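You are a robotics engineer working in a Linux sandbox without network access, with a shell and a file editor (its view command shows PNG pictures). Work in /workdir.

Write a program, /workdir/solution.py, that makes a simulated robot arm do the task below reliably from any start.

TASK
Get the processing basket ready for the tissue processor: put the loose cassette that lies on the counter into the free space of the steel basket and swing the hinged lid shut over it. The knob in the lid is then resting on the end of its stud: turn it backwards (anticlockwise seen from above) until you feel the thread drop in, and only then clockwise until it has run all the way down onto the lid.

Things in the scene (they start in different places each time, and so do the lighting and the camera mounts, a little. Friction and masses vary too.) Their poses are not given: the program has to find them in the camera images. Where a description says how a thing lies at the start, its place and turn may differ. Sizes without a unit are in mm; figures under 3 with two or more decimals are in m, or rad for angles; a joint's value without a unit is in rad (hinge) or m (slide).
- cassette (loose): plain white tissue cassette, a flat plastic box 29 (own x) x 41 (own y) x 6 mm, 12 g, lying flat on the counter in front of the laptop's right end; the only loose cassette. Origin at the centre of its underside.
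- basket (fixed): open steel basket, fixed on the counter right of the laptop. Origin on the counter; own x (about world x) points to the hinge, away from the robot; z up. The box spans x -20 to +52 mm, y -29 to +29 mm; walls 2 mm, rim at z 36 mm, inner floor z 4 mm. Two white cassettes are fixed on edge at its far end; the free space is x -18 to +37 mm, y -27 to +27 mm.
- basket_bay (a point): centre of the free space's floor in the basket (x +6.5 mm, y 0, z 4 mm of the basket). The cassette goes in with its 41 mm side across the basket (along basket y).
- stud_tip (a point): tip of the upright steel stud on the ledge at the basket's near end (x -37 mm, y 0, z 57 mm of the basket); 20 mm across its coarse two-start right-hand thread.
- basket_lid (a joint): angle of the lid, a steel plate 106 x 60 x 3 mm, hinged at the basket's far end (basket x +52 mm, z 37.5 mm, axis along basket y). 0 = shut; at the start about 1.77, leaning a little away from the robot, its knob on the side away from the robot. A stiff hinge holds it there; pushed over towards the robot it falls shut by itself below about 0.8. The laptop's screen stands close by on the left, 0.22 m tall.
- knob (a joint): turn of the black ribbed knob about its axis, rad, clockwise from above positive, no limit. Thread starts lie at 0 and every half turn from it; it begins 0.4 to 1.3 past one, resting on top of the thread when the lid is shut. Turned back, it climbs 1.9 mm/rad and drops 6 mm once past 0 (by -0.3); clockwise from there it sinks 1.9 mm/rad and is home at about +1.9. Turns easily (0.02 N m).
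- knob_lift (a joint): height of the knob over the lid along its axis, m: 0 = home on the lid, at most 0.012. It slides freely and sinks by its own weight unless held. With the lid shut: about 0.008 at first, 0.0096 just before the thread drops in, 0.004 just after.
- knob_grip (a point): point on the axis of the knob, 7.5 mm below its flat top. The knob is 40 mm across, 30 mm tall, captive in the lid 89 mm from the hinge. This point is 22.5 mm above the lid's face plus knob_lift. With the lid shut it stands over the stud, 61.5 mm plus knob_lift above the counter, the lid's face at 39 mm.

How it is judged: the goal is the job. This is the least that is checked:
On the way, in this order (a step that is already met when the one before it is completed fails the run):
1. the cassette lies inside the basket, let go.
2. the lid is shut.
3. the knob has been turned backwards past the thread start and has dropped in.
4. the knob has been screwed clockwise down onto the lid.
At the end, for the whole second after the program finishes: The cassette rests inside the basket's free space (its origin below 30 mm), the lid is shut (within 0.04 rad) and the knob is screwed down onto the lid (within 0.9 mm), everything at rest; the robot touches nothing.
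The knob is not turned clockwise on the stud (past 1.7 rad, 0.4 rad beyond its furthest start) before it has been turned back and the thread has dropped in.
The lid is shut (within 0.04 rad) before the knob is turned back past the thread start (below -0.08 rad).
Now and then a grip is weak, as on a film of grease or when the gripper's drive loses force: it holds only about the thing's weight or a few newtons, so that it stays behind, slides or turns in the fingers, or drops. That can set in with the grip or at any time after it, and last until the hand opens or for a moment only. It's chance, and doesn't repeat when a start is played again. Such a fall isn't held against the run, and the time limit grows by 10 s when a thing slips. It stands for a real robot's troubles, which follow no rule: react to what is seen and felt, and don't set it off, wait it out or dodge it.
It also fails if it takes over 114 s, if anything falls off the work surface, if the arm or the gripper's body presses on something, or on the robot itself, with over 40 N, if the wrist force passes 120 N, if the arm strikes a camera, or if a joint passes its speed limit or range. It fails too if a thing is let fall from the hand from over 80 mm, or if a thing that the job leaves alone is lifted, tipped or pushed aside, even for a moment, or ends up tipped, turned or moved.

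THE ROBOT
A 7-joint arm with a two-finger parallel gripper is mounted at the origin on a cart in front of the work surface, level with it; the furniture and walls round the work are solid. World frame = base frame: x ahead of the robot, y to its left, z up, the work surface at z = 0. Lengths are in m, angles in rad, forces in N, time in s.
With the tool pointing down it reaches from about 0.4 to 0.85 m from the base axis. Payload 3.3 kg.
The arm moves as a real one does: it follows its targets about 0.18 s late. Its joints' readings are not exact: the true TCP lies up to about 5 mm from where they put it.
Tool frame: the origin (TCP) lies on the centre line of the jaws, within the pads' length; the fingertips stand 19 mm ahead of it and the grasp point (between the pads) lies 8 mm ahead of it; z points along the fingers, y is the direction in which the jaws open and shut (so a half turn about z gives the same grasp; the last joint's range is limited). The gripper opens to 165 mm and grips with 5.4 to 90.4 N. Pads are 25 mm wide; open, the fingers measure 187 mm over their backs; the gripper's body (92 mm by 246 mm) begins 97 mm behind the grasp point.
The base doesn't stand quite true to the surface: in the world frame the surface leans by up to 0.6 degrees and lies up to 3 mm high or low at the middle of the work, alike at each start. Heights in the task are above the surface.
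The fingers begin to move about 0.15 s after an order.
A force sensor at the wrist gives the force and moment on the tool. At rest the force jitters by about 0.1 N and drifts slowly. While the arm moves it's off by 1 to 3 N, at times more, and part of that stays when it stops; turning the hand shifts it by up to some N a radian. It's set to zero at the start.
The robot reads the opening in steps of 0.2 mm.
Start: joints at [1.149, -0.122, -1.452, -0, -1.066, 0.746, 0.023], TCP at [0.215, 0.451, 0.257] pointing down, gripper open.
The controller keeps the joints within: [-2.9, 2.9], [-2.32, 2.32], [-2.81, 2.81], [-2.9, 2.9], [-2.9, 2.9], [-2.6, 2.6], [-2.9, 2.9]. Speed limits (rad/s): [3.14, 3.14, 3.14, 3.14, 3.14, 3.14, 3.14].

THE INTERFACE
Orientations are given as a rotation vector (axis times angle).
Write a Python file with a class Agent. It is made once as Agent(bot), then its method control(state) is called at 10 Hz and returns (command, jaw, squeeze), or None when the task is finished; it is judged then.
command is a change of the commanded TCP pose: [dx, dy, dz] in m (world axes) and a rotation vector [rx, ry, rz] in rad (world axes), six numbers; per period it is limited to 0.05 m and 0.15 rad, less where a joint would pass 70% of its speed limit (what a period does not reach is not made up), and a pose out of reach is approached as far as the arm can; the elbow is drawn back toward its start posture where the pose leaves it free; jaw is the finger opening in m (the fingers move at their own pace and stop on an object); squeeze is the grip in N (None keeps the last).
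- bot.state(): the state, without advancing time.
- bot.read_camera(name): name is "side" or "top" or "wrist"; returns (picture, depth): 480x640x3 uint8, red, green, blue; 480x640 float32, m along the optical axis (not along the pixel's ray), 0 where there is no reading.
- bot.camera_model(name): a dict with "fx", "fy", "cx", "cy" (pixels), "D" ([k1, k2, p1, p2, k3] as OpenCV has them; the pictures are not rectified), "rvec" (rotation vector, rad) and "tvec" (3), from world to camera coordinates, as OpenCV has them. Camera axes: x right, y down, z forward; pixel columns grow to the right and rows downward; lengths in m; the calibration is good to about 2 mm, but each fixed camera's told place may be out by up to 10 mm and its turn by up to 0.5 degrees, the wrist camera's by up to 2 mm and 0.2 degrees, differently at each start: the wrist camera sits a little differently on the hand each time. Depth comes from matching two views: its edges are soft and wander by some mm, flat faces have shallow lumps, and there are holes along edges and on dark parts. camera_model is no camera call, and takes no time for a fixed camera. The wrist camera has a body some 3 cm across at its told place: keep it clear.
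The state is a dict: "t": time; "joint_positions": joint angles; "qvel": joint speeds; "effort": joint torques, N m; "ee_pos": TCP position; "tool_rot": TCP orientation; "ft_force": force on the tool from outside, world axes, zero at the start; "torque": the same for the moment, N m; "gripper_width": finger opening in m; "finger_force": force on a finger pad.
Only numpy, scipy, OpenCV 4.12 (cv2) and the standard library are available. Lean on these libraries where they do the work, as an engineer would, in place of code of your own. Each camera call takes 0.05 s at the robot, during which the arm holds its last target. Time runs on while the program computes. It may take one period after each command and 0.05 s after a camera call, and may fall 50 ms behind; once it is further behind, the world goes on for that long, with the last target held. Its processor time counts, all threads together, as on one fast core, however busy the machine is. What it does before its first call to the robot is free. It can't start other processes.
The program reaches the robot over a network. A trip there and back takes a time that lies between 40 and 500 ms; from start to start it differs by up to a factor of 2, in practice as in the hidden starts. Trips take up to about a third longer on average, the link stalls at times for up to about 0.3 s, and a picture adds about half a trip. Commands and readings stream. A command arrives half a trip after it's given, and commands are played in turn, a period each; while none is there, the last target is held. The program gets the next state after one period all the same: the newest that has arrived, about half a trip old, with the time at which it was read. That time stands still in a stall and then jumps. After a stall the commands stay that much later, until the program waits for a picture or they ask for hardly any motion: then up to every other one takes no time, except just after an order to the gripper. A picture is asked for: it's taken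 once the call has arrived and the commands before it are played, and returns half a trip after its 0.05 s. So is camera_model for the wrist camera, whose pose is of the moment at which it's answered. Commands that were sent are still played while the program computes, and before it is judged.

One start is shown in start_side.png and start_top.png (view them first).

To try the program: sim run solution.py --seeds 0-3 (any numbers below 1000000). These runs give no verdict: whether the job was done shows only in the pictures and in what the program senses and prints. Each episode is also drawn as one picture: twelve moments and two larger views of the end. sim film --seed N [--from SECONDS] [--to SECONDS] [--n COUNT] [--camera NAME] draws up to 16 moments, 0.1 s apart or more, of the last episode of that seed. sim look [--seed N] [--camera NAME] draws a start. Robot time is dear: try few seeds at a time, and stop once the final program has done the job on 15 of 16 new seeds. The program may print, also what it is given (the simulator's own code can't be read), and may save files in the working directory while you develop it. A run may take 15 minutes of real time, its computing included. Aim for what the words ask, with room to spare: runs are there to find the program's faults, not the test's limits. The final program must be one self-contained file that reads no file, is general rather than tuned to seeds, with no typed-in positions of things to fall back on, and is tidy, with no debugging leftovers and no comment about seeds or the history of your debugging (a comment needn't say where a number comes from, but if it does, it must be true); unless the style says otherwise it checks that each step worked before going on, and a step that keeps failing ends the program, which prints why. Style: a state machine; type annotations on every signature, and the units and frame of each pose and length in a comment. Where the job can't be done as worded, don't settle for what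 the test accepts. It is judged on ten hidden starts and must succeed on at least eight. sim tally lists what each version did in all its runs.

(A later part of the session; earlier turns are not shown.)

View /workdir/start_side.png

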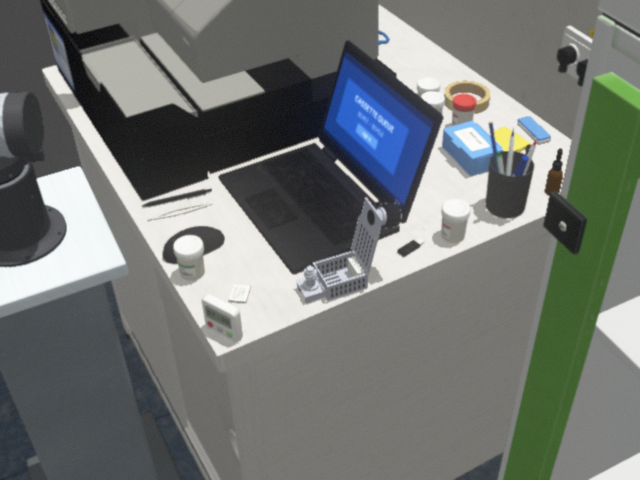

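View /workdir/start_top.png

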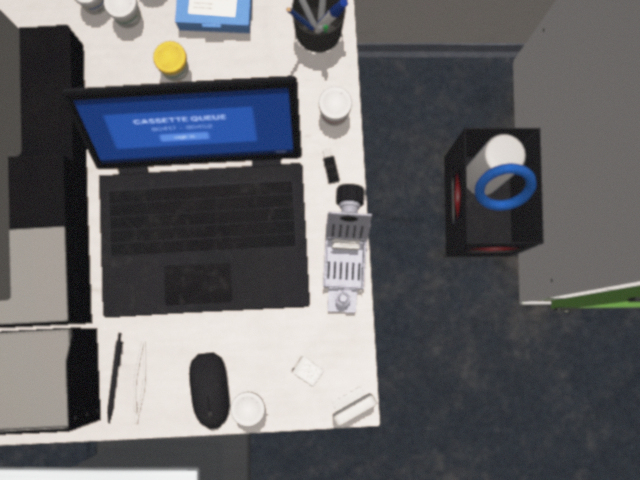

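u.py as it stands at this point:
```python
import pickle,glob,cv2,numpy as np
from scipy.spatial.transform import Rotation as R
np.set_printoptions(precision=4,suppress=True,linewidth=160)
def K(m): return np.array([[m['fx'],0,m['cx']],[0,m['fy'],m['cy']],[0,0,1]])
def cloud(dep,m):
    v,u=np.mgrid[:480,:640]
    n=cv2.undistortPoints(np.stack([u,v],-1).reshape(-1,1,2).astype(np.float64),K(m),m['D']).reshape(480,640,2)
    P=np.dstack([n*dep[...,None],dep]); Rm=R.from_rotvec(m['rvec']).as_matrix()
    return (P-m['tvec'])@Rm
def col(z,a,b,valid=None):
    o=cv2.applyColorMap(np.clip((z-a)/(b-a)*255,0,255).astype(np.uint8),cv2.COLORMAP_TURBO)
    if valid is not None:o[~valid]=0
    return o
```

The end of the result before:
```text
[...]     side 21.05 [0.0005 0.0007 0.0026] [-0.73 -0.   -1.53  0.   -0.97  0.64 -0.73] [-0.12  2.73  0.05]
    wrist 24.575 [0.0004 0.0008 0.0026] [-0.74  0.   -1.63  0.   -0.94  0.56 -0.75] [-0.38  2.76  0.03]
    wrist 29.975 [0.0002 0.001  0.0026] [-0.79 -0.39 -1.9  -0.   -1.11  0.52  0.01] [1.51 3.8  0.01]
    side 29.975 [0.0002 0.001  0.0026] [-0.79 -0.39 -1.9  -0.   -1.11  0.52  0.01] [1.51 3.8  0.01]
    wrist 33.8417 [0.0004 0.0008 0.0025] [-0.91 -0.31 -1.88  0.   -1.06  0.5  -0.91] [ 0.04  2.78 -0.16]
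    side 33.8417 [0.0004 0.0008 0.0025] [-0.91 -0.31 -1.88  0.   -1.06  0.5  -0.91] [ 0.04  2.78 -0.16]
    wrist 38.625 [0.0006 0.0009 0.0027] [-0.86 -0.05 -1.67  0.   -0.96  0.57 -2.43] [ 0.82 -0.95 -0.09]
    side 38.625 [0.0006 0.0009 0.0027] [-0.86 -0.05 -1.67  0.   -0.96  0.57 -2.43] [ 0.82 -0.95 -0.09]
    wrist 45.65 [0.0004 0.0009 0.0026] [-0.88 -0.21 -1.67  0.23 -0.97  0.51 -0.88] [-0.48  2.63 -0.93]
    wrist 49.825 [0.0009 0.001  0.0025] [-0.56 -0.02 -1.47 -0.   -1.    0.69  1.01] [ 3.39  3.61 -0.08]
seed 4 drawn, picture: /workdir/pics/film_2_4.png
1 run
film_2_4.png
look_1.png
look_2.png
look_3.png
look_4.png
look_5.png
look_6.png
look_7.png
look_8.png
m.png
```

```bash
cd /workdir; python3 -c "
from u import *
log,pics=pickle.load(open('data/p1.pkl','rb'))
W=[];S=[]
for c,(im,dep),m,st in pics:
  if c=='side':S.append(im[...,::-1])
  if c!='wrist':continue
  Rt=R.from_rotvec(st['tool_rot']).as_matrix();Rm=R.from_rotvec(m['rvec']).as_matrix();C=-Rm.T@m['tvec']
  print(Rt.T@(C-st['ee_pos']),R.from_matrix(Rt.T@Rm.T).as_rotvec())
  W.append(im[...,::-1])
cv2.imwrite('pics/m.png',np.vstack([np.hstack(W[i:i+3]) for i in (1,4,7,10)]))
cv2.imwrite('pics/m2.png',np.vstack([np.hstack(S[i:i+2]) for i in (0,2)]))
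A=[]
for c,(im,dep),m,st in pics[2:6]:
  P=cloud(dep,m);k=dep>0.22;k[225:]=0;A.append(P[k])
A=np.vstack(A)
for x in np.arange(.7,.1,-.05):
  print('%.2f'%x,' '.join('%5.2f'%(np.percentile(z,98) if len(z:=A[(abs(A[:,0]-x)<.025)&(abs(A[:,1]-y)<.025),2])>5 else np.nan) for y in np.arange(.6,-.2,-.05)))
"
```

View /workdir/pics/m.png

View /workdir/pics/m2.png

View /workdir/pics/film_2_4.png

```text
[-0.0847  0.0128 -0.1917] [-0.2047  0.2033 -1.5607]
[-0.0847  0.0128 -0.1917] [-0.2047  0.2033 -1.5607]
[-0.0847  0.0128 -0.1917] [-0.2046  0.2032 -1.5607]
[-0.0848  0.0128 -0.1917] [-0.2047  0.2033 -1.5607]
[-0.0848  0.0128 -0.1917] [-0.2047  0.2033 -1.5607]
[-0.0848  0.0128 -0.1917] [-0.2046  0.2033 -1.5607]
[-0.0847  0.0128 -0.1917] [-0.2046  0.2033 -1.5607]
[-0.0847  0.0128 -0.1917] [-0.2047  0.2032 -1.5607]
[-0.0847  0.0128 -0.1917] [-0.2047  0.2033 -1.5608]
[-0.0848  0.0128 -0.1917] [-0.2046  0.2032 -1.5607]
[-0.0847  0.0128 -0.1917] [-0.2047  0.2033 -1.5607]
[-0.0847  0.0128 -0.1917] [-0.2047  0.2032 -1.5607]
[-0.0848  0.0128 -0.1917] [-0.2047  0.2032 -1.5607]
0.70   nan   nan   nan   nan   nan   nan   nan   nan   nan   nan  0.23  0.10  0.10  0.19  0.20  0.21
0.65   nan   nan   nan   nan   nan   nan   nan   nan  0.42  0.42  0.38  0.10  0.22  0.22  0.22  0.22
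0.60   nan   nan   nan   nan   nan   nan  0.41  0.43  0.41  0.42  0.41  0.34  0.15  0.11  0.10  0.09
0.55   nan   nan  0.36  0.36  0.36  0.37  0.43  0.45  0.43  0.38  0.38  0.34  0.15  0.02  0.02  0.02
0.50   nan   nan  0.36  0.36  0.36  0.36  0.33  0.33  0.35  0.35  0.35  0.33  0.15  0.02  0.02  0.02
0.45   nan  0.35  0.35  0.35  0.35  0.35  0.32  0.32  0.32  0.32  0.32  0.30  0.15  0.02  0.02  0.02
0.40  0.28  0.33  0.33  0.33  0.33  0.33  0.29  0.29  0.28  0.28  0.28  0.28  0.15  0.01  0.02  0.02
0.35  0.29  0.32  0.32  0.32  0.32  0.32  0.16  0.16  0.16  0.19   nan   nan  0.05  0.00 -0.00 -0.00
0.30  0.28  0.31  0.31  0.31  0.31  0.31  0.15  0.14  0.14   nan   nan   nan   nan   nan   nan   nan
0.25  0.27  0.30  0.30  0.30  0.30  0.29  0.16  0.14   nan   nan   nan   nan   nan   nan   nan   nan
0.20  0.18  0.28  0.28  0.28  0.28  0.28   nan   nan   nan   nan   nan   nan   nan   nan   nan   nan
0.15  0.06  0.16  0.14  0.09  0.07   nan   nan   nan   nan   nan   nan   nan   nan   nan   nan   nan
```

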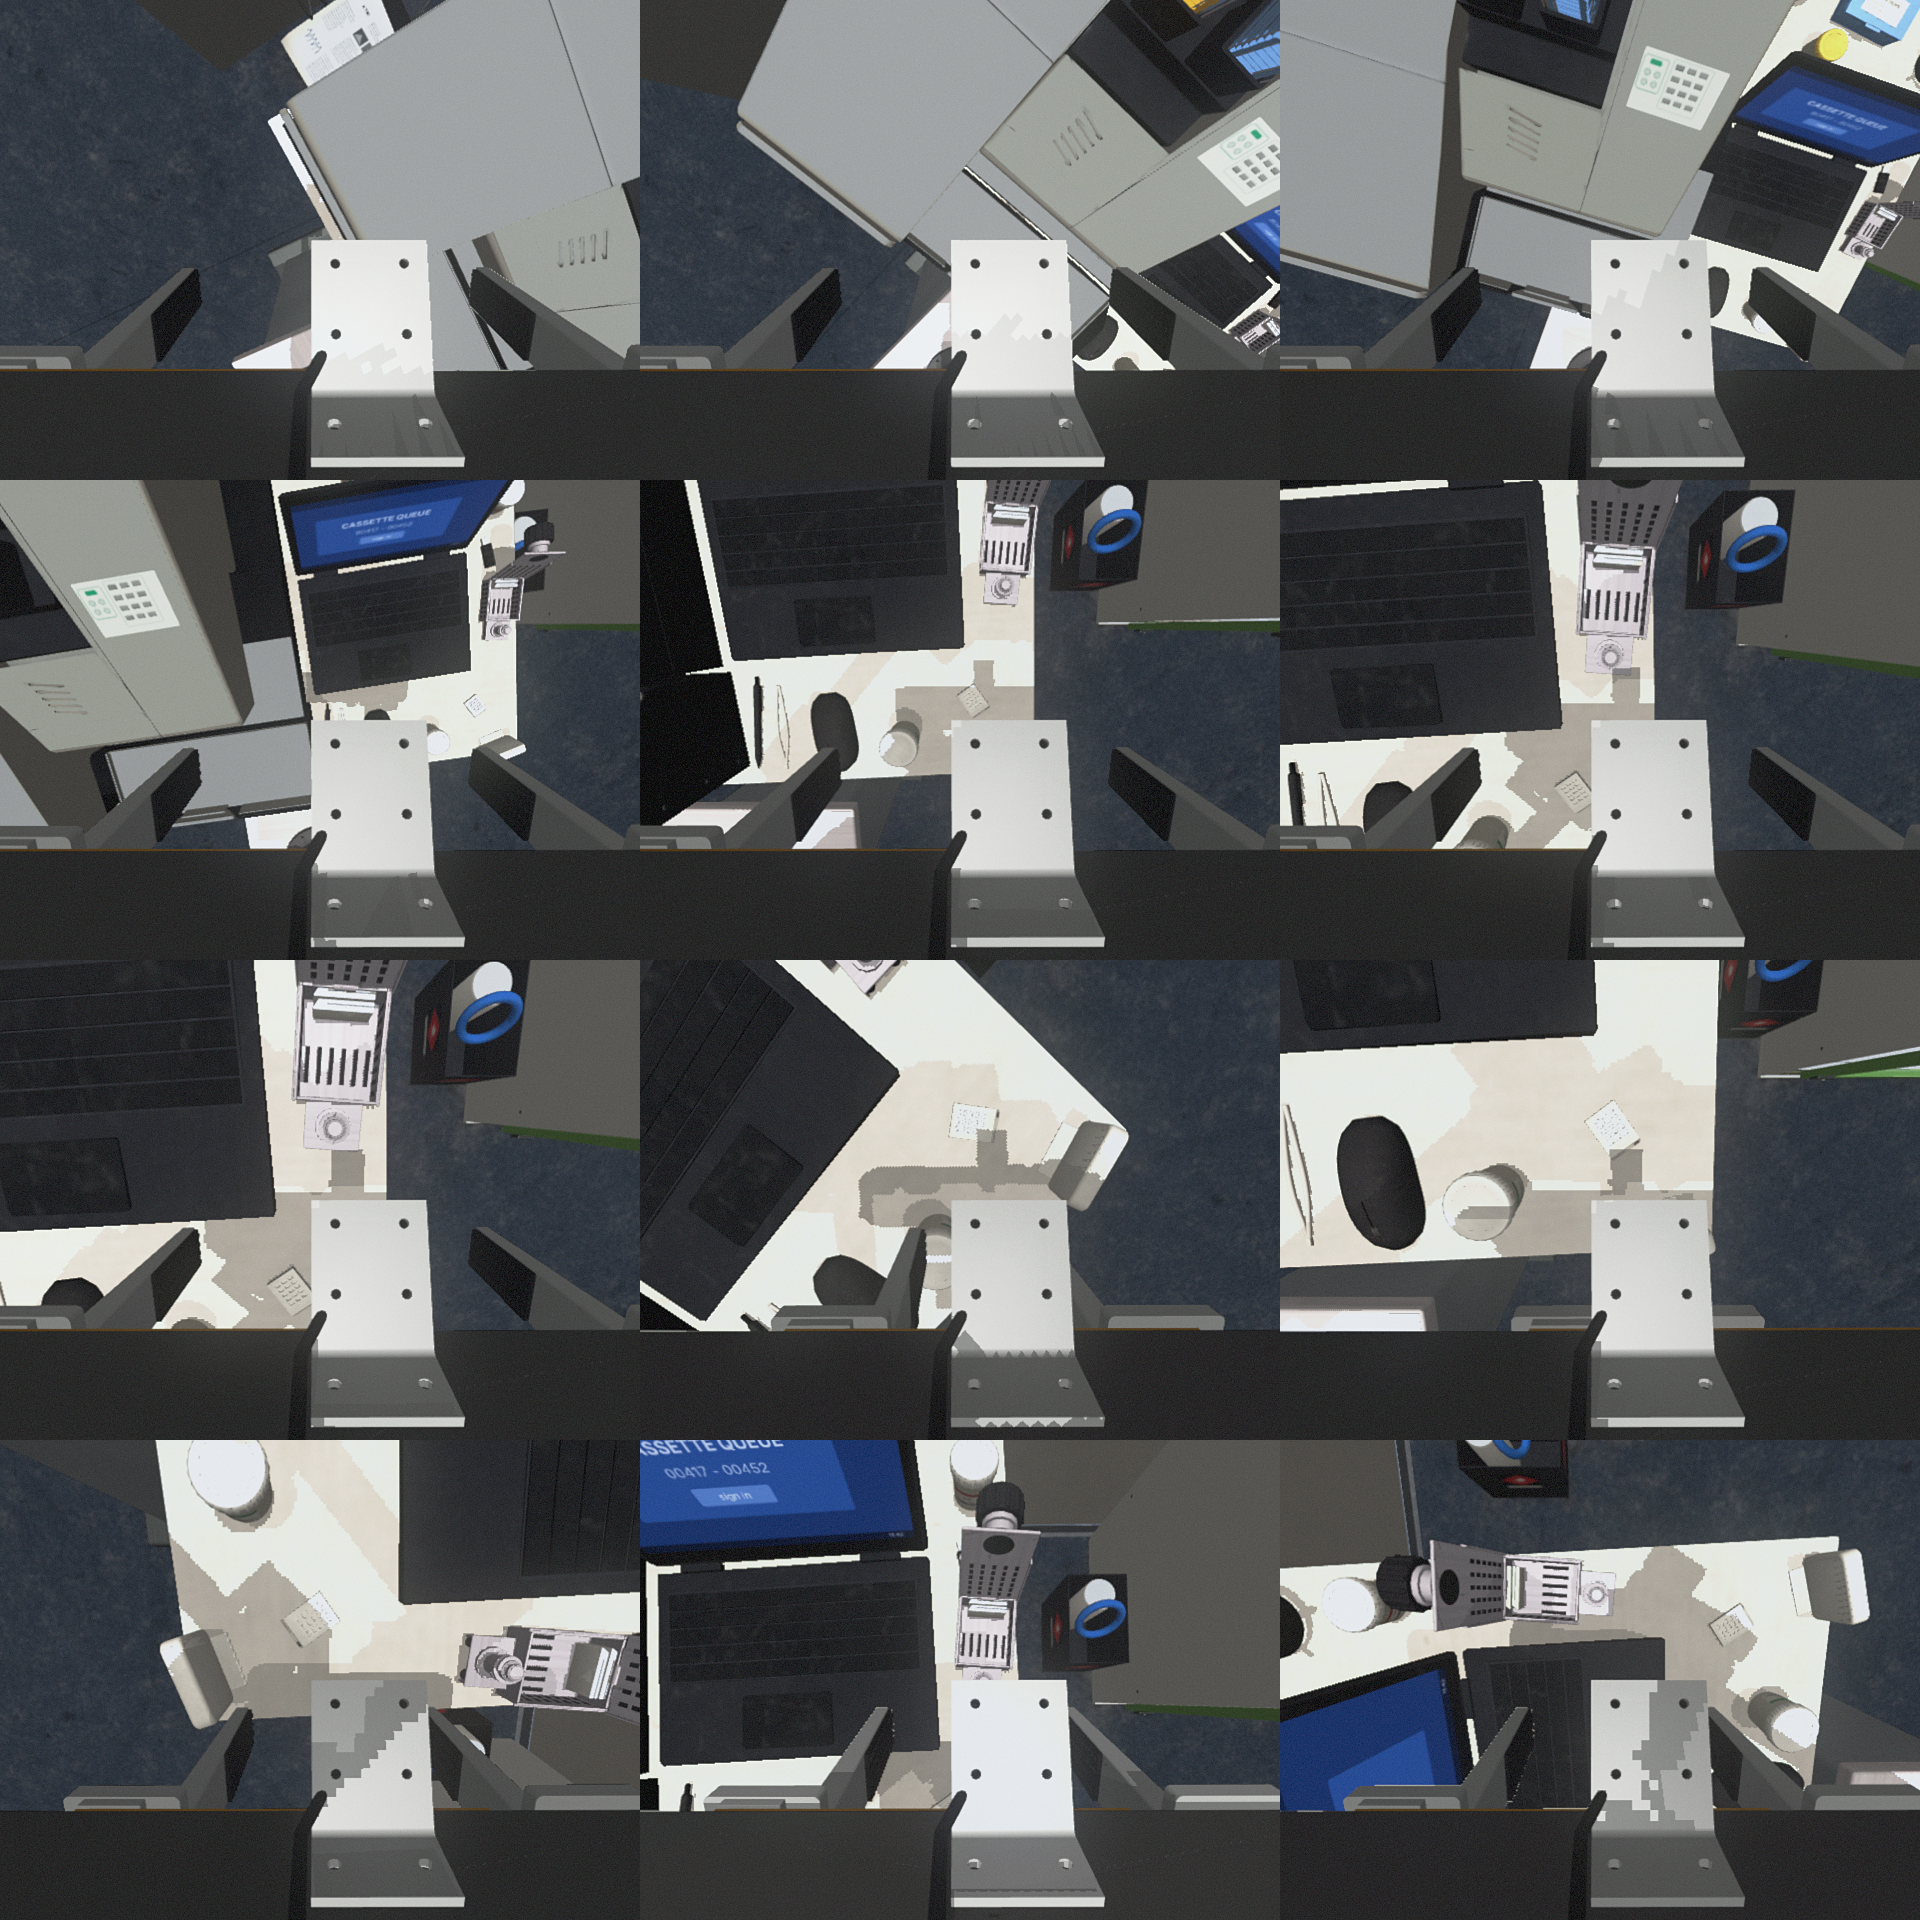

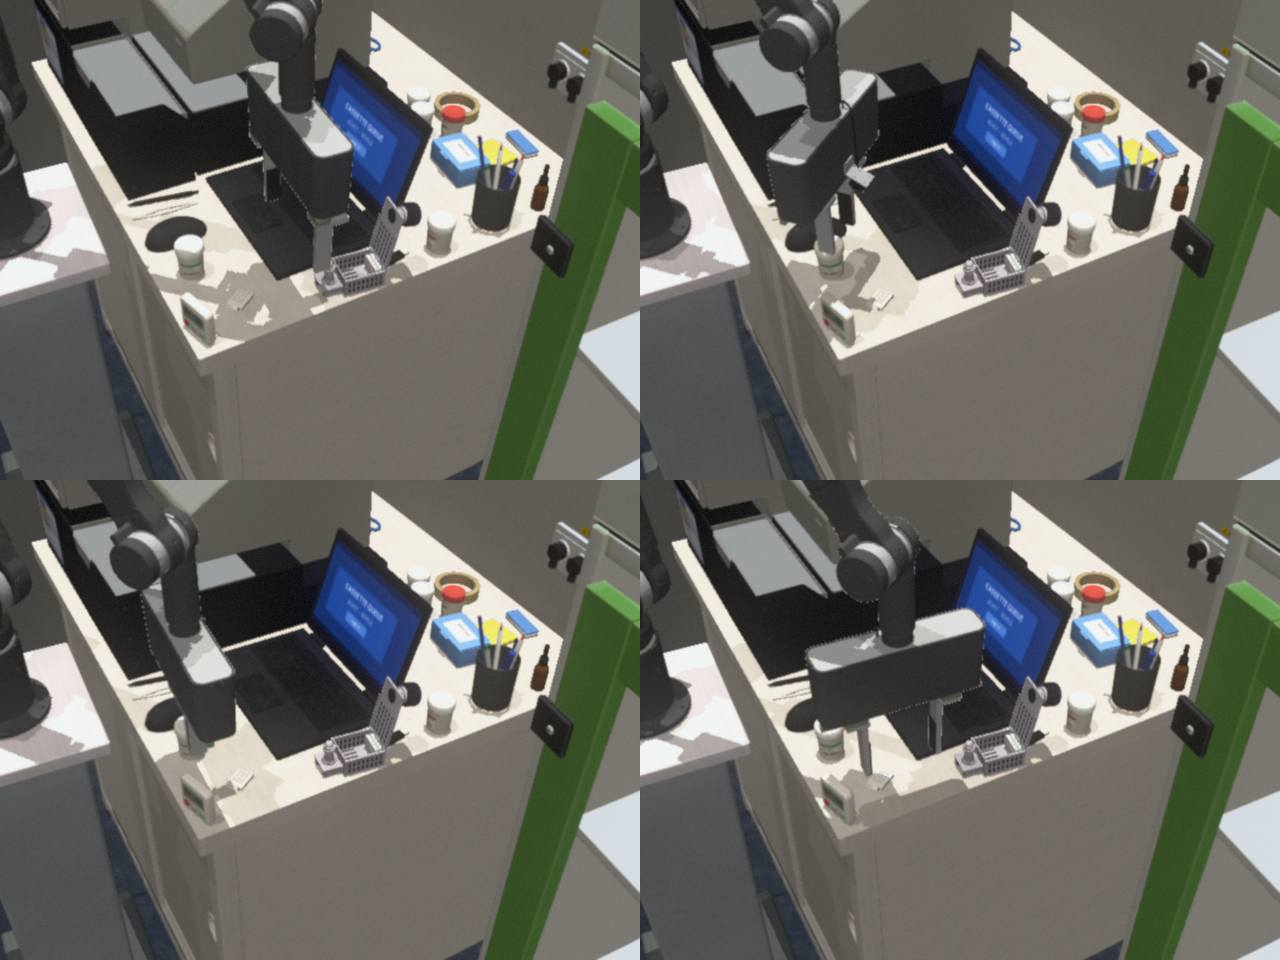

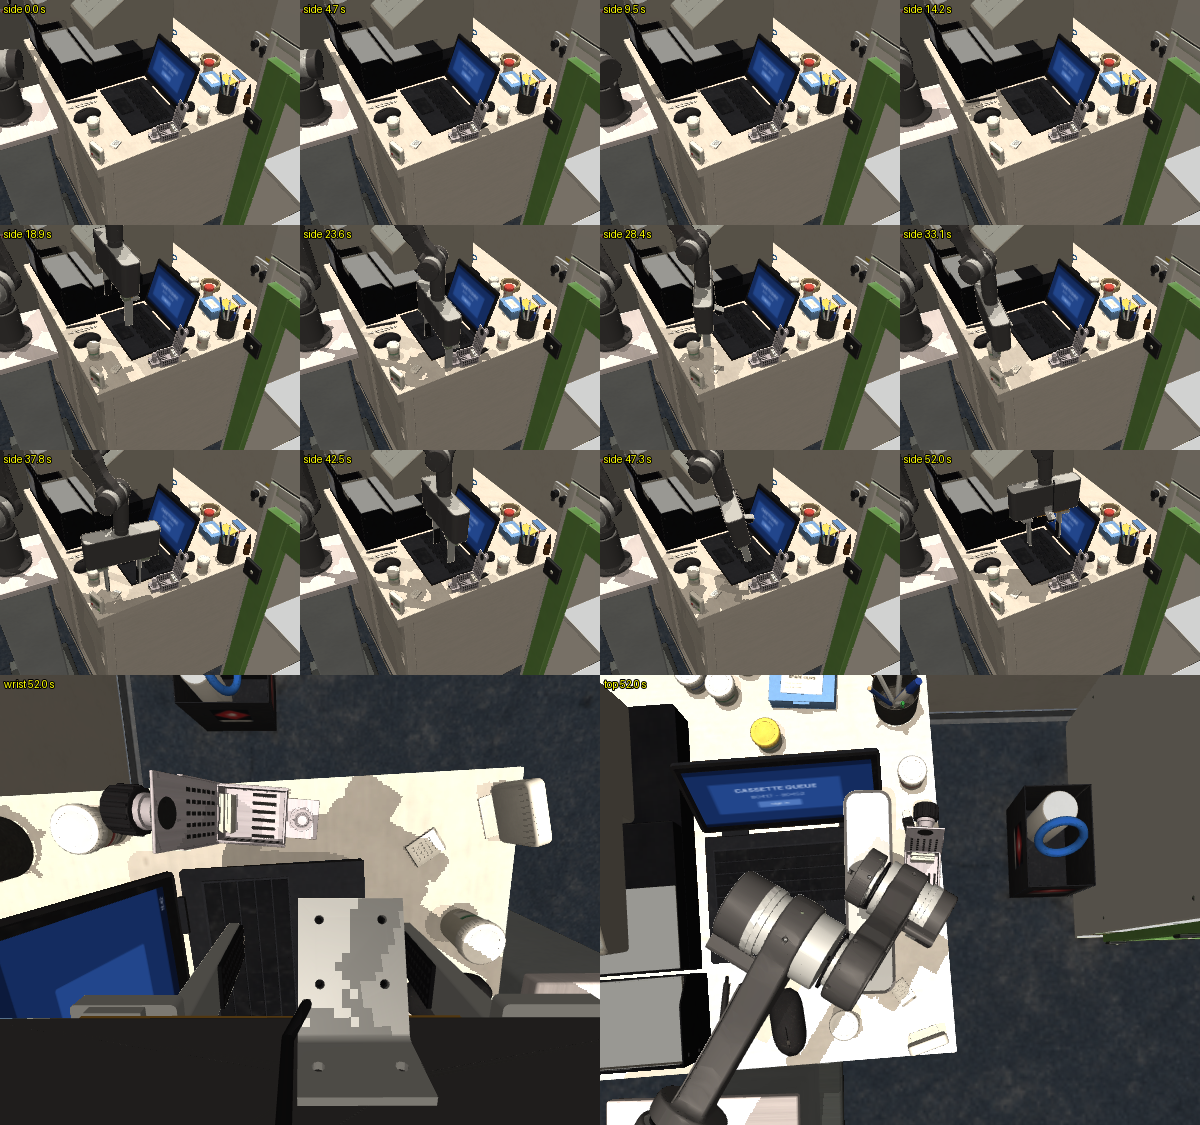

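```bash
cd /workdir; cat >> u.py <<'E'
def proj(P,m): return cv2.projectPoints(P.reshape(-1,3),m['rvec'],m['tvec'],K(m),m['D'])[0].reshape(P.shape[:-1]+(2,)).astype(np.float32)
def ortho(im,m,c,z,half,n):
    g=np.linspace(half,-half,n);X,Y=np.meshgrid(c[0]+g,c[1]+g,indexing='ij')
    return cv2.remap(im,proj(np.dstack([X,Y,X*0+z]),m),None,cv2.INTER_CUBIC)
E
python3 -c "
from u import *
log,pics=pickle.load(open('data/p1.pkl','rb'))
W=[p for p in pics if p[0]=='wrist']
def row(L,c,z,half,a,b):
  o=[]
  for _,(im,dep),m,st in L:
    P=cloud(dep,m); off=-.008 if _=='top' else 0
    o.append(np.vstack([ortho(im[...,::-1].copy(),m,c,z,half,380),ortho(col(P[...,2]-off,a,b,dep>0),m,c,z,half,380)]))
  return np.hstack(o)
cv2.imwrite('pics/m.png',np.vstack([row([pics[0],W[5],W[8],W[9],W[10]],(.31,-.335),.006,.05,-.006,.012),row([pics[0],W[6],W[7],W[11],W[12]],(.495,-.37),.004,.07,-.006,.065)]))
"
```

View /workdir/pics/m.png

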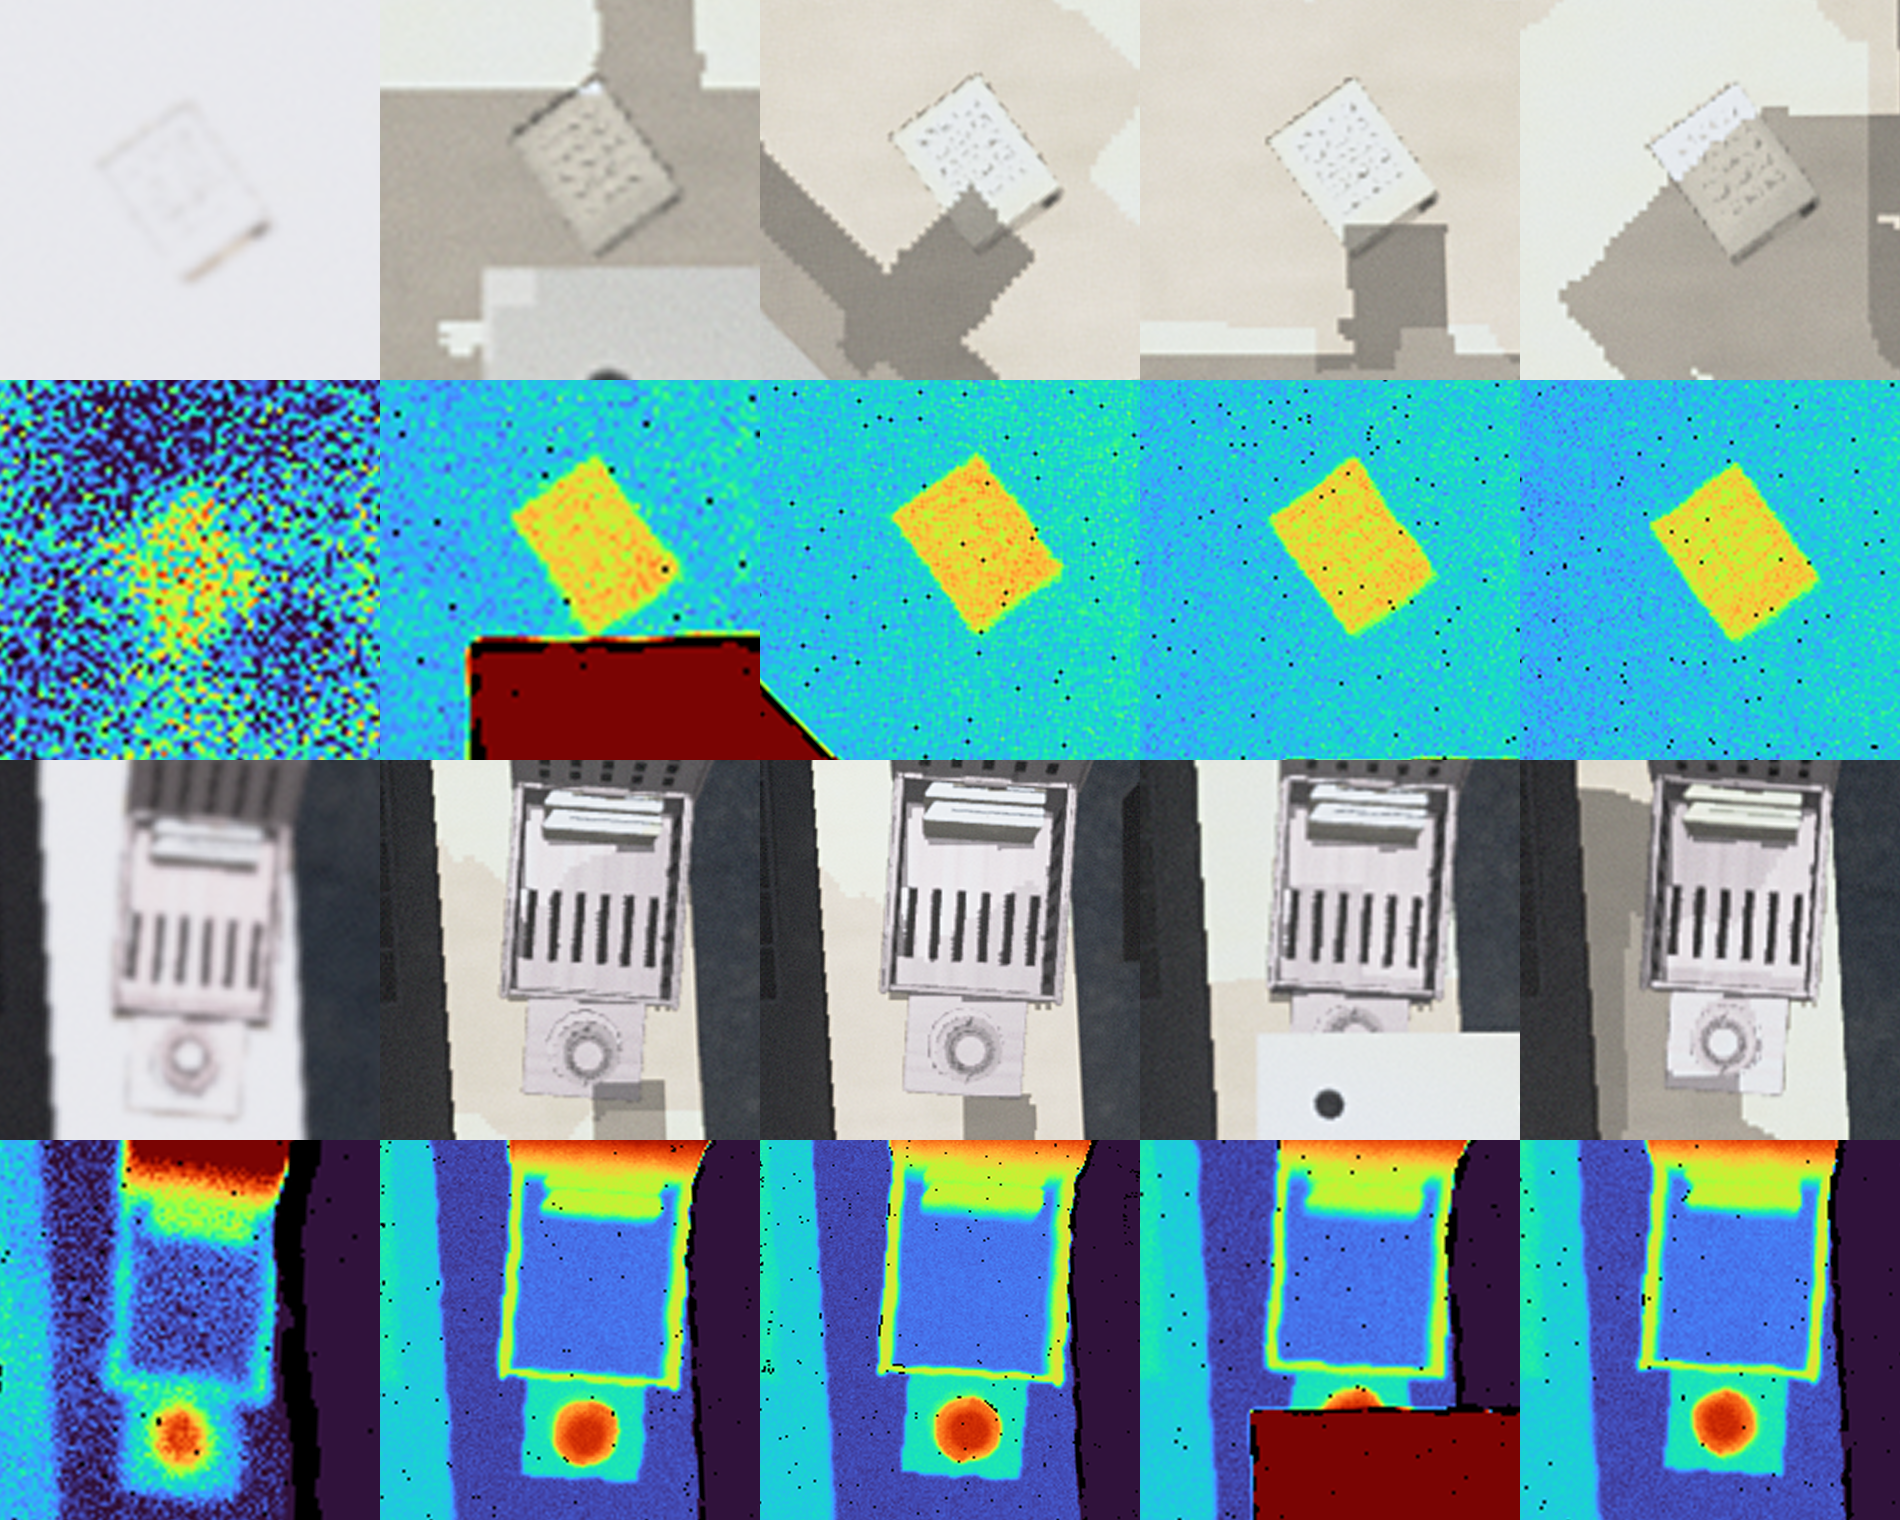

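```bash
cd /workdir; python3 -c "
from u import *
log,pics=pickle.load(open('data/p1.pkl','rb'))
for st,p,r,j in log[100:142]+log[192:215]+log[240:255]:
  print('%.2f'%st['t'],p,(st['ee_pos']-p)*1e3,(R.from_rotvec(st['tool_rot'])*R.from_rotvec(r).inv()).as_rotvec(),'%.3f'%abs(st['qvel']).max(),st['ft_force'].round(1),st['torque'].round(2),j,round(st['gripper_width'],4),round(st['finger_force'],1))
W=[p for p in pics if p[0]=='wrist']
cv2.imwrite('pics/m.png',np.hstack([cv2.resize(W[12][1][0][60:260,70:370,::-1],None,fx=3.5,fy=3.5),cv2.resize(W[7][1][0][220:420,50:250,::-1],None,fx=3.5,fy=3.5)]))
"
```

View /workdir/pics/m.png

```text
12.76 [ 0.4179 -0.0419  0.52  ] [0.362  1.0032 2.5028] [-0.0027 -0.0051  0.0016] 0.009 [-0.2  3.   0.1] [0.08 0.02 0.02] 0.165 0.1649 0.0
12.86 [ 0.4179 -0.0419  0.52  ] [0.4068 0.8228 2.5663] [-0.0026 -0.0049  0.0013] 0.006 [0. 3. 0.] [0.09 0.02 0.03] 0.165 0.1649 0.0
12.96 [ 0.4179 -0.0419  0.52  ] [0.4246 0.8713 2.5892] [-0.0025 -0.0047  0.0014] 0.003 [-0.1  2.9  0. ] [0.1  0.01 0.02] 0.165 0.1649 0.0
13.03 [ 0.4179 -0.0419  0.52  ] [0.4205 0.9402 2.5956] [-0.0023 -0.0046  0.0016] 0.001 [0.1 3.  0.1] [0.08 0.02 0.04] 0.165 0.1649 0.0
13.16 [ 0.4179 -0.0419  0.52  ] [0.4134 0.9636 2.568 ] [-0.0022 -0.0045  0.0017] 0.002 [ 0.1  2.9 -0.1] [0.09 0.02 0.03] 0.165 0.1649 0.0
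13.24 [ 0.4175 -0.0433  0.519 ] [0.8026 2.2754 3.6215] [-0.0022 -0.0045  0.0011] 0.002 [-0.1  3.   0. ] [0.09 0.02 0.03] 0.165 0.1649 0.0
13.97 [ 0.4163 -0.0472  0.516 ] [1.9976 6.0711 6.6045] [-0.0021 -0.0044 -0.0004] 0.001 [0.  3.1 0.1] [0.08 0.02 0.03] 0.165 0.1649 0.0
14.07 [ 0.4144 -0.0534  0.5113] [ 3.8896 12.2904 11.3366] [-0.0021 -0.0044 -0.0026] 0.002 [0.1 3.  0. ] [0.09 0.01 0.03] 0.165 0.1649 0.0
14.17 [ 0.4119 -0.0617  0.5049] [ 6.4241 20.5845 17.6936] [-0.0021 -0.0044 -0.0054] 0.006 [0.2 3.1 0.1] [0.09 0.02 0.02] 0.165 0.1649 0.0
14.28 [ 0.4088 -0.0719  0.4971] [ 9.461  30.1421 25.4857] [-0.0021 -0.0044 -0.0085] 0.036 [-0.2  3.1  0.3] [0.11 0.02 0.03] 0.165 0.1649 0.0
14.38 [ 0.4051 -0.0837  0.4881] [13.1395 40.3917 33.0863] [-0.0021 -0.0051 -0.0105] 0.091 [-0.2  3.   0.5] [0.11 0.01 0.03] 0.165 0.1649 0.0
14.46 [ 0.4011 -0.097   0.4779] [17.0162 51.3314 40.5435] [-0.0018 -0.0066 -0.011 ] 0.173 [0.3 3.  1.3] [ 0.21 -0.02  0.02] 0.165 0.1649 0.0
14.57 [ 0.3967 -0.1115  0.4668] [18.9236 58.9311 46.4522] [-0.0019 -0.0055 -0.0132] 0.190 [0.1 3.3 1.3] [0.12 0.01 0.03] 0.165 0.1649 0.0
14.68 [ 0.3919 -0.1271  0.455 ] [20.8537 66.1253 52.215 ] [-0.002  -0.0051 -0.0185] 0.240 [-0.3  4.1  0. ] [0.12 0.01 0.03] 0.165 0.1649 0.0
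14.78 [ 0.387  -0.1433  0.4426] [22.5649 72.1574 57.076 ] [-0.0021 -0.0049 -0.0225] 0.297 [0.4 2.2 0.1] [0.11 0.01 0.03] 0.165 0.1649 0.0
14.86 [ 0.3818 -0.1602  0.4297] [24.6967 79.1848 62.6494] [-0.0022 -0.0048 -0.0262] 0.338 [ 0.6  2.4 -0.6] [0.11 0.02 0.03] 0.165 0.1649 0.0
14.94 [ 0.3766 -0.1773  0.4166] [26.6941 85.669  67.7328] [-0.0023 -0.0048 -0.0293] 0.374 [-0.7  3.7 -0.5] [0.1  0.01 0.03] 0.165 0.1649 0.0
15.03 [ 0.3713 -0.1946  0.4034] [28.4756 91.4009 72.1685] [-0.0022 -0.0048 -0.0318] 0.406 [ 0.7  2.7 -0.4] [0.1  0.01 0.02] 0.165 0.1649 0.0
15.17 [ 0.3661 -0.2118  0.3903] [27.2467 87.2323 69.0819] [-0.0023 -0.0048 -0.0309] 0.447 [ 0.2  2.1 -1.4] [0.08 0.03 0.03] 0.165 0.1649 0.0
15.22 [ 0.3609 -0.2286  0.3774] [29.5721 95.0116 75.1244] [-0.0022 -0.0046 -0.0337] 0.444 [ 0.6  1.9 -0.1] [0.09 0.02 0.03] 0.165 0.1649 0.0
15.38 [ 0.356  -0.2449  0.365 ] [27.2819 87.4416 69.2389] [-0.0022 -0.0046 -0.0312] 0.479 [ 1.1  2.5 -0.3] [0.09 0.02 0.02] 0.165 0.1649 0.0
15.47 [ 0.3512 -0.2604  0.3532] [26.7793 86.1579 68.1513] [-0.0021 -0.0043 -0.0299] 0.490 [-0.7  3.4  0.2] [0.08 0.01 0.03] 0.165 0.1649 0.0
15.56 [ 0.3468 -0.2749  0.3421] [26.3138 86.6817 68.1766] [-0.0015 -0.003  -0.0296] 0.489 [-0.6  1.9 -0.3] [0.08 0.01 0.03] 0.165 0.1649 0.0
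15.68 [ 0.3428 -0.2882  0.3319] [23.67   80.2745 62.9719] [-0.0007 -0.0016 -0.0269] 0.480 [-0.4  1.7  0.1] [0.08 0.03 0.02] 0.165 0.1649 0.0
15.74 [ 0.3391 -0.3     0.3229] [23.8228 80.6798 63.44  ] [-0.0007 -0.0018 -0.0271] 0.472 [-0.8  1.3 -1.7] [0.08 0.02 0.02] 0.165 0.1649 0.0
15.87 [ 0.336  -0.3102  0.3151] [19.8899 69.6808 56.2751] [-0.0015 -0.0034 -0.0252] 0.431 [1.4 1.6 0.6] [0.08 0.03 0.03] 0.165 0.1649 0.0
15.96 [ 0.3335 -0.3186  0.3087] [17.8663 63.7753 52.123 ] [-0.002  -0.0042 -0.0255] 0.391 [ 0.5  2.5 -1.4] [0.08 0.02 0.03] 0.165 0.1649 0.0
15.98 [ 0.3316 -0.3248  0.304 ] [18.5675 66.19   54.0309] [-0.0021 -0.0043 -0.0267] 0.383 [-0.9  1.2 -0.7] [0.04 0.05 0.03] 0.165 0.1649 0.0
16.17 [ 0.3304 -0.3287  0.301 ] [11.7365 44.5379 37.53  ] [-0.0023 -0.0045 -0.0202] 0.331 [-0.7  3.  -0.3] [0.06 0.04 0.02] 0.165 0.1649 0.0
16.25 [ 0.33 -0.33  0.3 ] [ 8.9389 35.7184 30.7662] [-0.0023 -0.0044 -0.0169] 0.294 [-1.5  2.3  0.1] [0.05 0.05 0.03] 0.165 0.1649 0.0
16.37 [ 0.33 -0.33  0.3 ] [ 5.7043 23.3368 21.0768] [-0.0023 -0.0047 -0.0113] 0.246 [ 0.2  2.7 -0.9] [0.05 0.03 0.02] 0.165 0.1649 0.0
16.46 [ 0.33 -0.33  0.3 ] [ 3.8043 15.4659 14.6144] [-0.002  -0.0046 -0.0069] 0.197 [-0.4  2.3 -0.1] [0.05 0.03 0.02] 0.165 0.1649 0.0
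16.53 [ 0.33 -0.33  0.3 ] [ 2.575  10.3008 10.3564] [-0.0019 -0.0046 -0.0038] 0.153 [-0.2  1.5 -0.5] [0.05 0.04 0.02] 0.165 0.1649 0.0
16.68 [ 0.33 -0.33  0.3 ] [1.0123 3.9568 5.0882] [-0.0016 -0.0044 -0.0001] 0.072 [ 0.1  1.6 -0.5] [0.04 0.03 0.03] 0.165 0.1649 0.0
16.77 [ 0.33 -0.33  0.3 ] [0.6228 2.0499 3.4907] [-0.0016 -0.0045  0.0011] 0.029 [-0.3  2.6 -0.1] [0.05 0.03 0.02] 0.165 0.1649 0.0
16.86 [ 0.33 -0.33  0.3 ] [0.5522 1.4393 3.0206] [-0.0016 -0.0046  0.0016] 0.013 [-0.1  2.9  0. ] [0.07 0.03 0.02] 0.165 0.1649 0.0
16.97 [ 0.33 -0.33  0.3 ] [0.6728 1.0216 2.8441] [-0.002  -0.0051  0.0019] 0.006 [-0.3  2.7  0.1] [0.08 0.04 0.03] 0.165 0.1649 0.0
17.07 [ 0.33 -0.33  0.3 ] [0.7582 0.8081 2.705 ] [-0.0022 -0.0053  0.0019] 0.004 [-0.1  2.7  0.1] [0.08 0.04 0.02] 0.165 0.1649 0.0
17.17 [ 0.33 -0.33  0.3 ] [0.8799 0.6722 2.6424] [-0.0024 -0.0055  0.0019] 0.005 [-0.3  2.8  0.1] [0.08 0.04 0.03] 0.165 0.1649 0.0
17.27 [ 0.33 -0.33  0.3 ] [0.825  0.601  2.4895] [-0.0023 -0.0054  0.0017] 0.010 [-0.2  2.4  0.1] [0.08 0.03 0.02] 0.165 0.1649 0.0
17.36 [ 0.3305 -0.3303  0.299 ] [0.1062 1.104  3.3285] [-0.0018 -0.0049  0.0016] 0.010 [-0.2  2.8  0.2] [0.07 0.03 0.03] 0.165 0.1649 0.0
18.18 [ 0.332  -0.3313  0.2961] [-1.6607  2.2298  6.2782] [-0.0013 -0.0043  0.0015] 0.003 [0.  2.6 0.1] [0.08 0.02 0.03] 0.165 0.1649 0.0
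24.27 [ 0.39  -0.375  0.1  ] [0.3925 0.7891 2.704 ] [-0.0019 -0.0047  0.0015] 0.002 [-0.3  2.7  0.2] [0.07 0.03 0.02] 0.165 0.1649 0.0
24.35 [ 0.39  -0.375  0.1  ] [0.4082 0.7834 2.6669] [-0.0019 -0.0047  0.0015] 0.002 [-0.2  2.6  0.1] [0.07 0.03 0.02] 0.165 0.1649 0.0
24.45 [ 0.39  -0.375  0.1  ] [0.4044 0.7759 2.6598] [-0.0019 -0.0047  0.0014] 0.002 [-0.2  2.8  0.1] [0.08 0.04 0.02] 0.165 0.1649 0.0
24.57 [ 0.3892 -0.3744  0.1008] [1.1526 0.2078 1.8652] [-0.0018 -0.0046  0.0014] 0.001 [-0.4  2.8  0. ] [0.08 0.03 0.03] 0.06 0.1649 0.0
25.27 [ 0.3871 -0.3728  0.1029] [ 3.2899 -1.4162 -0.3126] [-0.0018 -0.0046  0.0015] 0.001 [-0.2  2.7  0.1] [0.08 0.03 0.03] 0.06 0.1649 0.0
25.39 [ 0.3838 -0.3703  0.1062] [ 6.622  -3.8841 -3.6472] [-0.0018 -0.0046  0.0015] 0.001 [-0.3  2.7  0. ] [0.08 0.03 0.03] 0.06 0.1649 0.0
25.46 [ 0.3795 -0.3671  0.1105] [10.8981 -7.1112 -7.9516] [-0.0018 -0.0046  0.0014] 0.001 [-0.2  2.7  0. ] [0.08 0.03 0.02] 0.06 0.1649 0.0
25.59 [ 0.3744 -0.3633  0.1156] [ 15.6978 -10.7301 -13.2487] [-0.0015 -0.0042  0.0015] 0.014 [0.1 2.8 0. ] [0.07 0.02 0.03] 0.06 0.1606 0.0
25.68 [ 0.3689 -0.3592  0.1211] [ 20.3249 -14.2195 -18.5749] [-0.001  -0.0038  0.0014] 0.050 [ 0.1  2.4 -0.7] [0.06 0.02 0.03] 0.06 0.1426 0.0
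25.76 [ 0.363  -0.3547  0.127 ] [ 24.5663 -17.4084 -22.8475] [-0.0011 -0.0038  0.0014] 0.092 [-0.4  2.3 -0.4] [0.06 0.02 0.03] 0.06 0.1212 0.0
25.88 [ 0.357  -0.3503  0.133 ] [ 27.1411 -19.3706 -24.7217] [-0.0019 -0.0047  0.0015] 0.142 [-0.1  2.1 -0. ] [0.06 0.02 0.03] 0.06 0.0904 0.0
25.97 [ 0.3511 -0.3458  0.1389] [ 29.165  -20.8817 -26.4044] [-0.0019 -0.0047  0.0015] 0.163 [0.3 2.1 0.2] [0.08 0.03 0.02] 0.06 0.0675 0.0
26.07 [ 0.3456 -0.3417  0.1444] [ 30.1056 -21.5012 -27.2665] [-0.0014 -0.0042  0.0014] 0.159 [-0.2  2.7 -0.8] [0.08 0.02 0.03] 0.06 0.0608 0.0
26.19 [ 0.3405 -0.3379  0.1495] [ 29.7635 -21.3005 -26.5376] [-0.0023 -0.0051  0.0015] 0.189 [ 0.   2.7 -0.4] [0.07 0.02 0.03] 0.06 0.0601 0.0
26.29 [ 0.3362 -0.3347  0.1538] [ 28.5723 -20.2508 -26.0518] [-0.0001 -0.0027  0.0015] 0.157 [-0.9  3.1 -0.5] [0.08 0.04 0.03] 0.06 0.0601 0.0
26.39 [ 0.3329 -0.3322  0.1571] [ 27.3545 -19.4001 -24.6379] [-0.001  -0.0037  0.0015] 0.185 [-1.   2.6 -0.7] [0.08 0.03 0.03] 0.06 0.0601 0.0
26.49 [ 0.3308 -0.3306  0.1592] [ 24.9658 -17.8286 -21.2362] [-0.0034 -0.0062  0.0014] 0.197 [-1.3  2.5 -0.4] [0.05 0.01 0.02] 0.06 0.0601 0.0
26.59 [ 0.33 -0.33  0.16] [ 19.8189 -13.8925 -16.4196] [-0.0025 -0.0053  0.0015] 0.190 [ 0.2  2.6 -0.1] [0.09 0.04 0.03] 0.06 0.0601 0.0
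26.69 [ 0.33 -0.33  0.16] [ 14.2953  -9.6699 -11.1612] [-0.0018 -0.0045  0.0014] 0.173 [1.3 2.4 0.2] [0.08 0.04 0.03] 0.06 0.0601 0.0
26.75 [ 0.33 -0.33  0.16] [11.2581 -7.3795 -8.3745] [-0.0012 -0.0039  0.0014] 0.162 [ 1.   2.6 -0.3] [0.08 0.05 0.03] 0.06 0.0601 0.0
26.89 [ 0.33 -0.33  0.16] [ 5.1358 -2.6829 -2.7248] [-0.0001 -0.0027  0.0014] 0.115 [-1.3  3.2  0.6] [0.09 0.05 0.03] 0.06 0.0601 0.0
26.99 [ 0.3296 -0.3297  0.1598] [ 3.0835 -1.1909  0.3141] [-0.001  -0.0036  0.0072] 0.075 [-0.6  3.3  0.5] [0.09 0.05 0.03] 0.06 0.0601 0.0
27.07 [ 0.3283 -0.3289  0.1592] [ 3.0087 -1.0575  2.3126] [-0.0013 -0.0039  0.0238] 0.044 [-0.4  3.1  0. ] [0.09 0.05 0.03] 0.06 0.0601 0.0
29.68 [ 0.27 -0.29  0.13] [0.3227 1.0417 2.6168] [-0.0039 -0.0017  0.0015] 0.003 [ 1.5  3.9 -0.1] [ 0.13 -0.02  0.04] 0.06 0.0601 0.0
29.78 [ 0.27 -0.29  0.13] [0.2909 1.0071 2.5955] [-0.004  -0.0018  0.0013] 0.002 [1.5 3.7 0. ] [ 0.12 -0.01  0.04] 0.06 0.0601 0.0
29.88 [ 0.27 -0.29  0.13] [0.2597 1.0051 2.5729] [-0.0041 -0.0017  0.0013] 0.002 [ 1.4  3.8 -0. ] [ 0.12 -0.02  0.05] 0.06 0.0601 0.0
29.98 [ 0.2699 -0.2904  0.1299] [0.3876 1.3711 2.6978] [-0.0041 -0.0017 -0.0045] 0.002 [1.5 3.8 0. ] [ 0.12 -0.03  0.05] 0.0 0.0601 0.0
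31.16 [ 0.2694 -0.2914  0.1294] [1.017  2.1437 3.1423] [-0.0047 -0.0023 -0.0211] 0.001 [ 1.5  3.8 -0.1] [ 0.12 -0.02  0.05] 0.0 0.0601 0.0
31.23 [ 0.2688 -0.293   0.1288] [1.6849 3.7834 3.8142] [-0.0047 -0.0024 -0.0472] 0.001 [ 1.3  3.9 -0.1] [ 0.12 -0.03  0.05] 0.0 0.0601 0.0
31.35 [ 0.2679 -0.2952  0.1279] [2.5003 5.9947 4.6694] [-0.0045 -0.0024 -0.0815] 0.015 [ 1.6  4.  -0.2] [ 0.14 -0.03  0.05] 0.0 0.0601 0.0
31.45 [ 0.2669 -0.2978  0.1269] [3.4662 8.4491 5.7322] [-0.0046 -0.0026 -0.1205] 0.054 [ 1.2  4.2 -0.3] [ 0.13 -0.03  0.05] 0.0 0.0557 0.0
31.55 [ 0.2657 -0.3008  0.1257] [ 4.4649 10.932   6.955 ] [-0.0048 -0.003  -0.1603] 0.122 [1.5 3.8 0. ] [ 0.12 -0.02  0.04] 0.0 0.0334 0.0
31.66 [ 0.2644 -0.3041  0.1244] [ 5.2876 13.1926  8.2178] [-0.0052 -0.0035 -0.1964] 0.234 [0.2 4.6 0.6] [ 0.13 -0.03  0.05] 0.0 0.0069 0.0
31.73 [ 0.263  -0.3076  0.123 ] [ 6.2341 15.8713  9.2024] [-0.0049 -0.0034 -0.237 ] 0.304 [0.9 4.3 0.2] [ 0.14 -0.02  0.05] 0.0 0.0017 0.0
31.86 [ 0.2615 -0.3113  0.1215] [ 6.2832 17.2194  9.3273] [-0.0041 -0.0023 -0.2531] 0.428 [ 1.4  3.9 -0.2] [ 0.13 -0.02  0.04] 0.0 0.0005 0.0
31.96 [ 0.26  -0.315  0.12 ] [ 6.463  18.5699  9.5731] [-0.0036 -0.0018 -0.2725] 0.506 [ 1.8  3.2 -1. ] [ 0.12 -0.02  0.04] 0.0 0.0005 0.0
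32.03 [ 0.2585 -0.3187  0.1185] [ 6.9194 20.2545  9.9738] [-0.0033 -0.0015 -0.2979] 0.554 [1.3 4.  0.6] [ 0.12 -0.02  0.04] 0.0 0.0005 0.0
32.14 [ 0.257  -0.3224  0.117 ] [ 6.7094 20.6174  9.6991] [-0.003  -0.001  -0.3019] 0.607 [ 0.6  5.  -1.3] [ 0.12 -0.01  0.04] 0.0 0.0005 0.0
```

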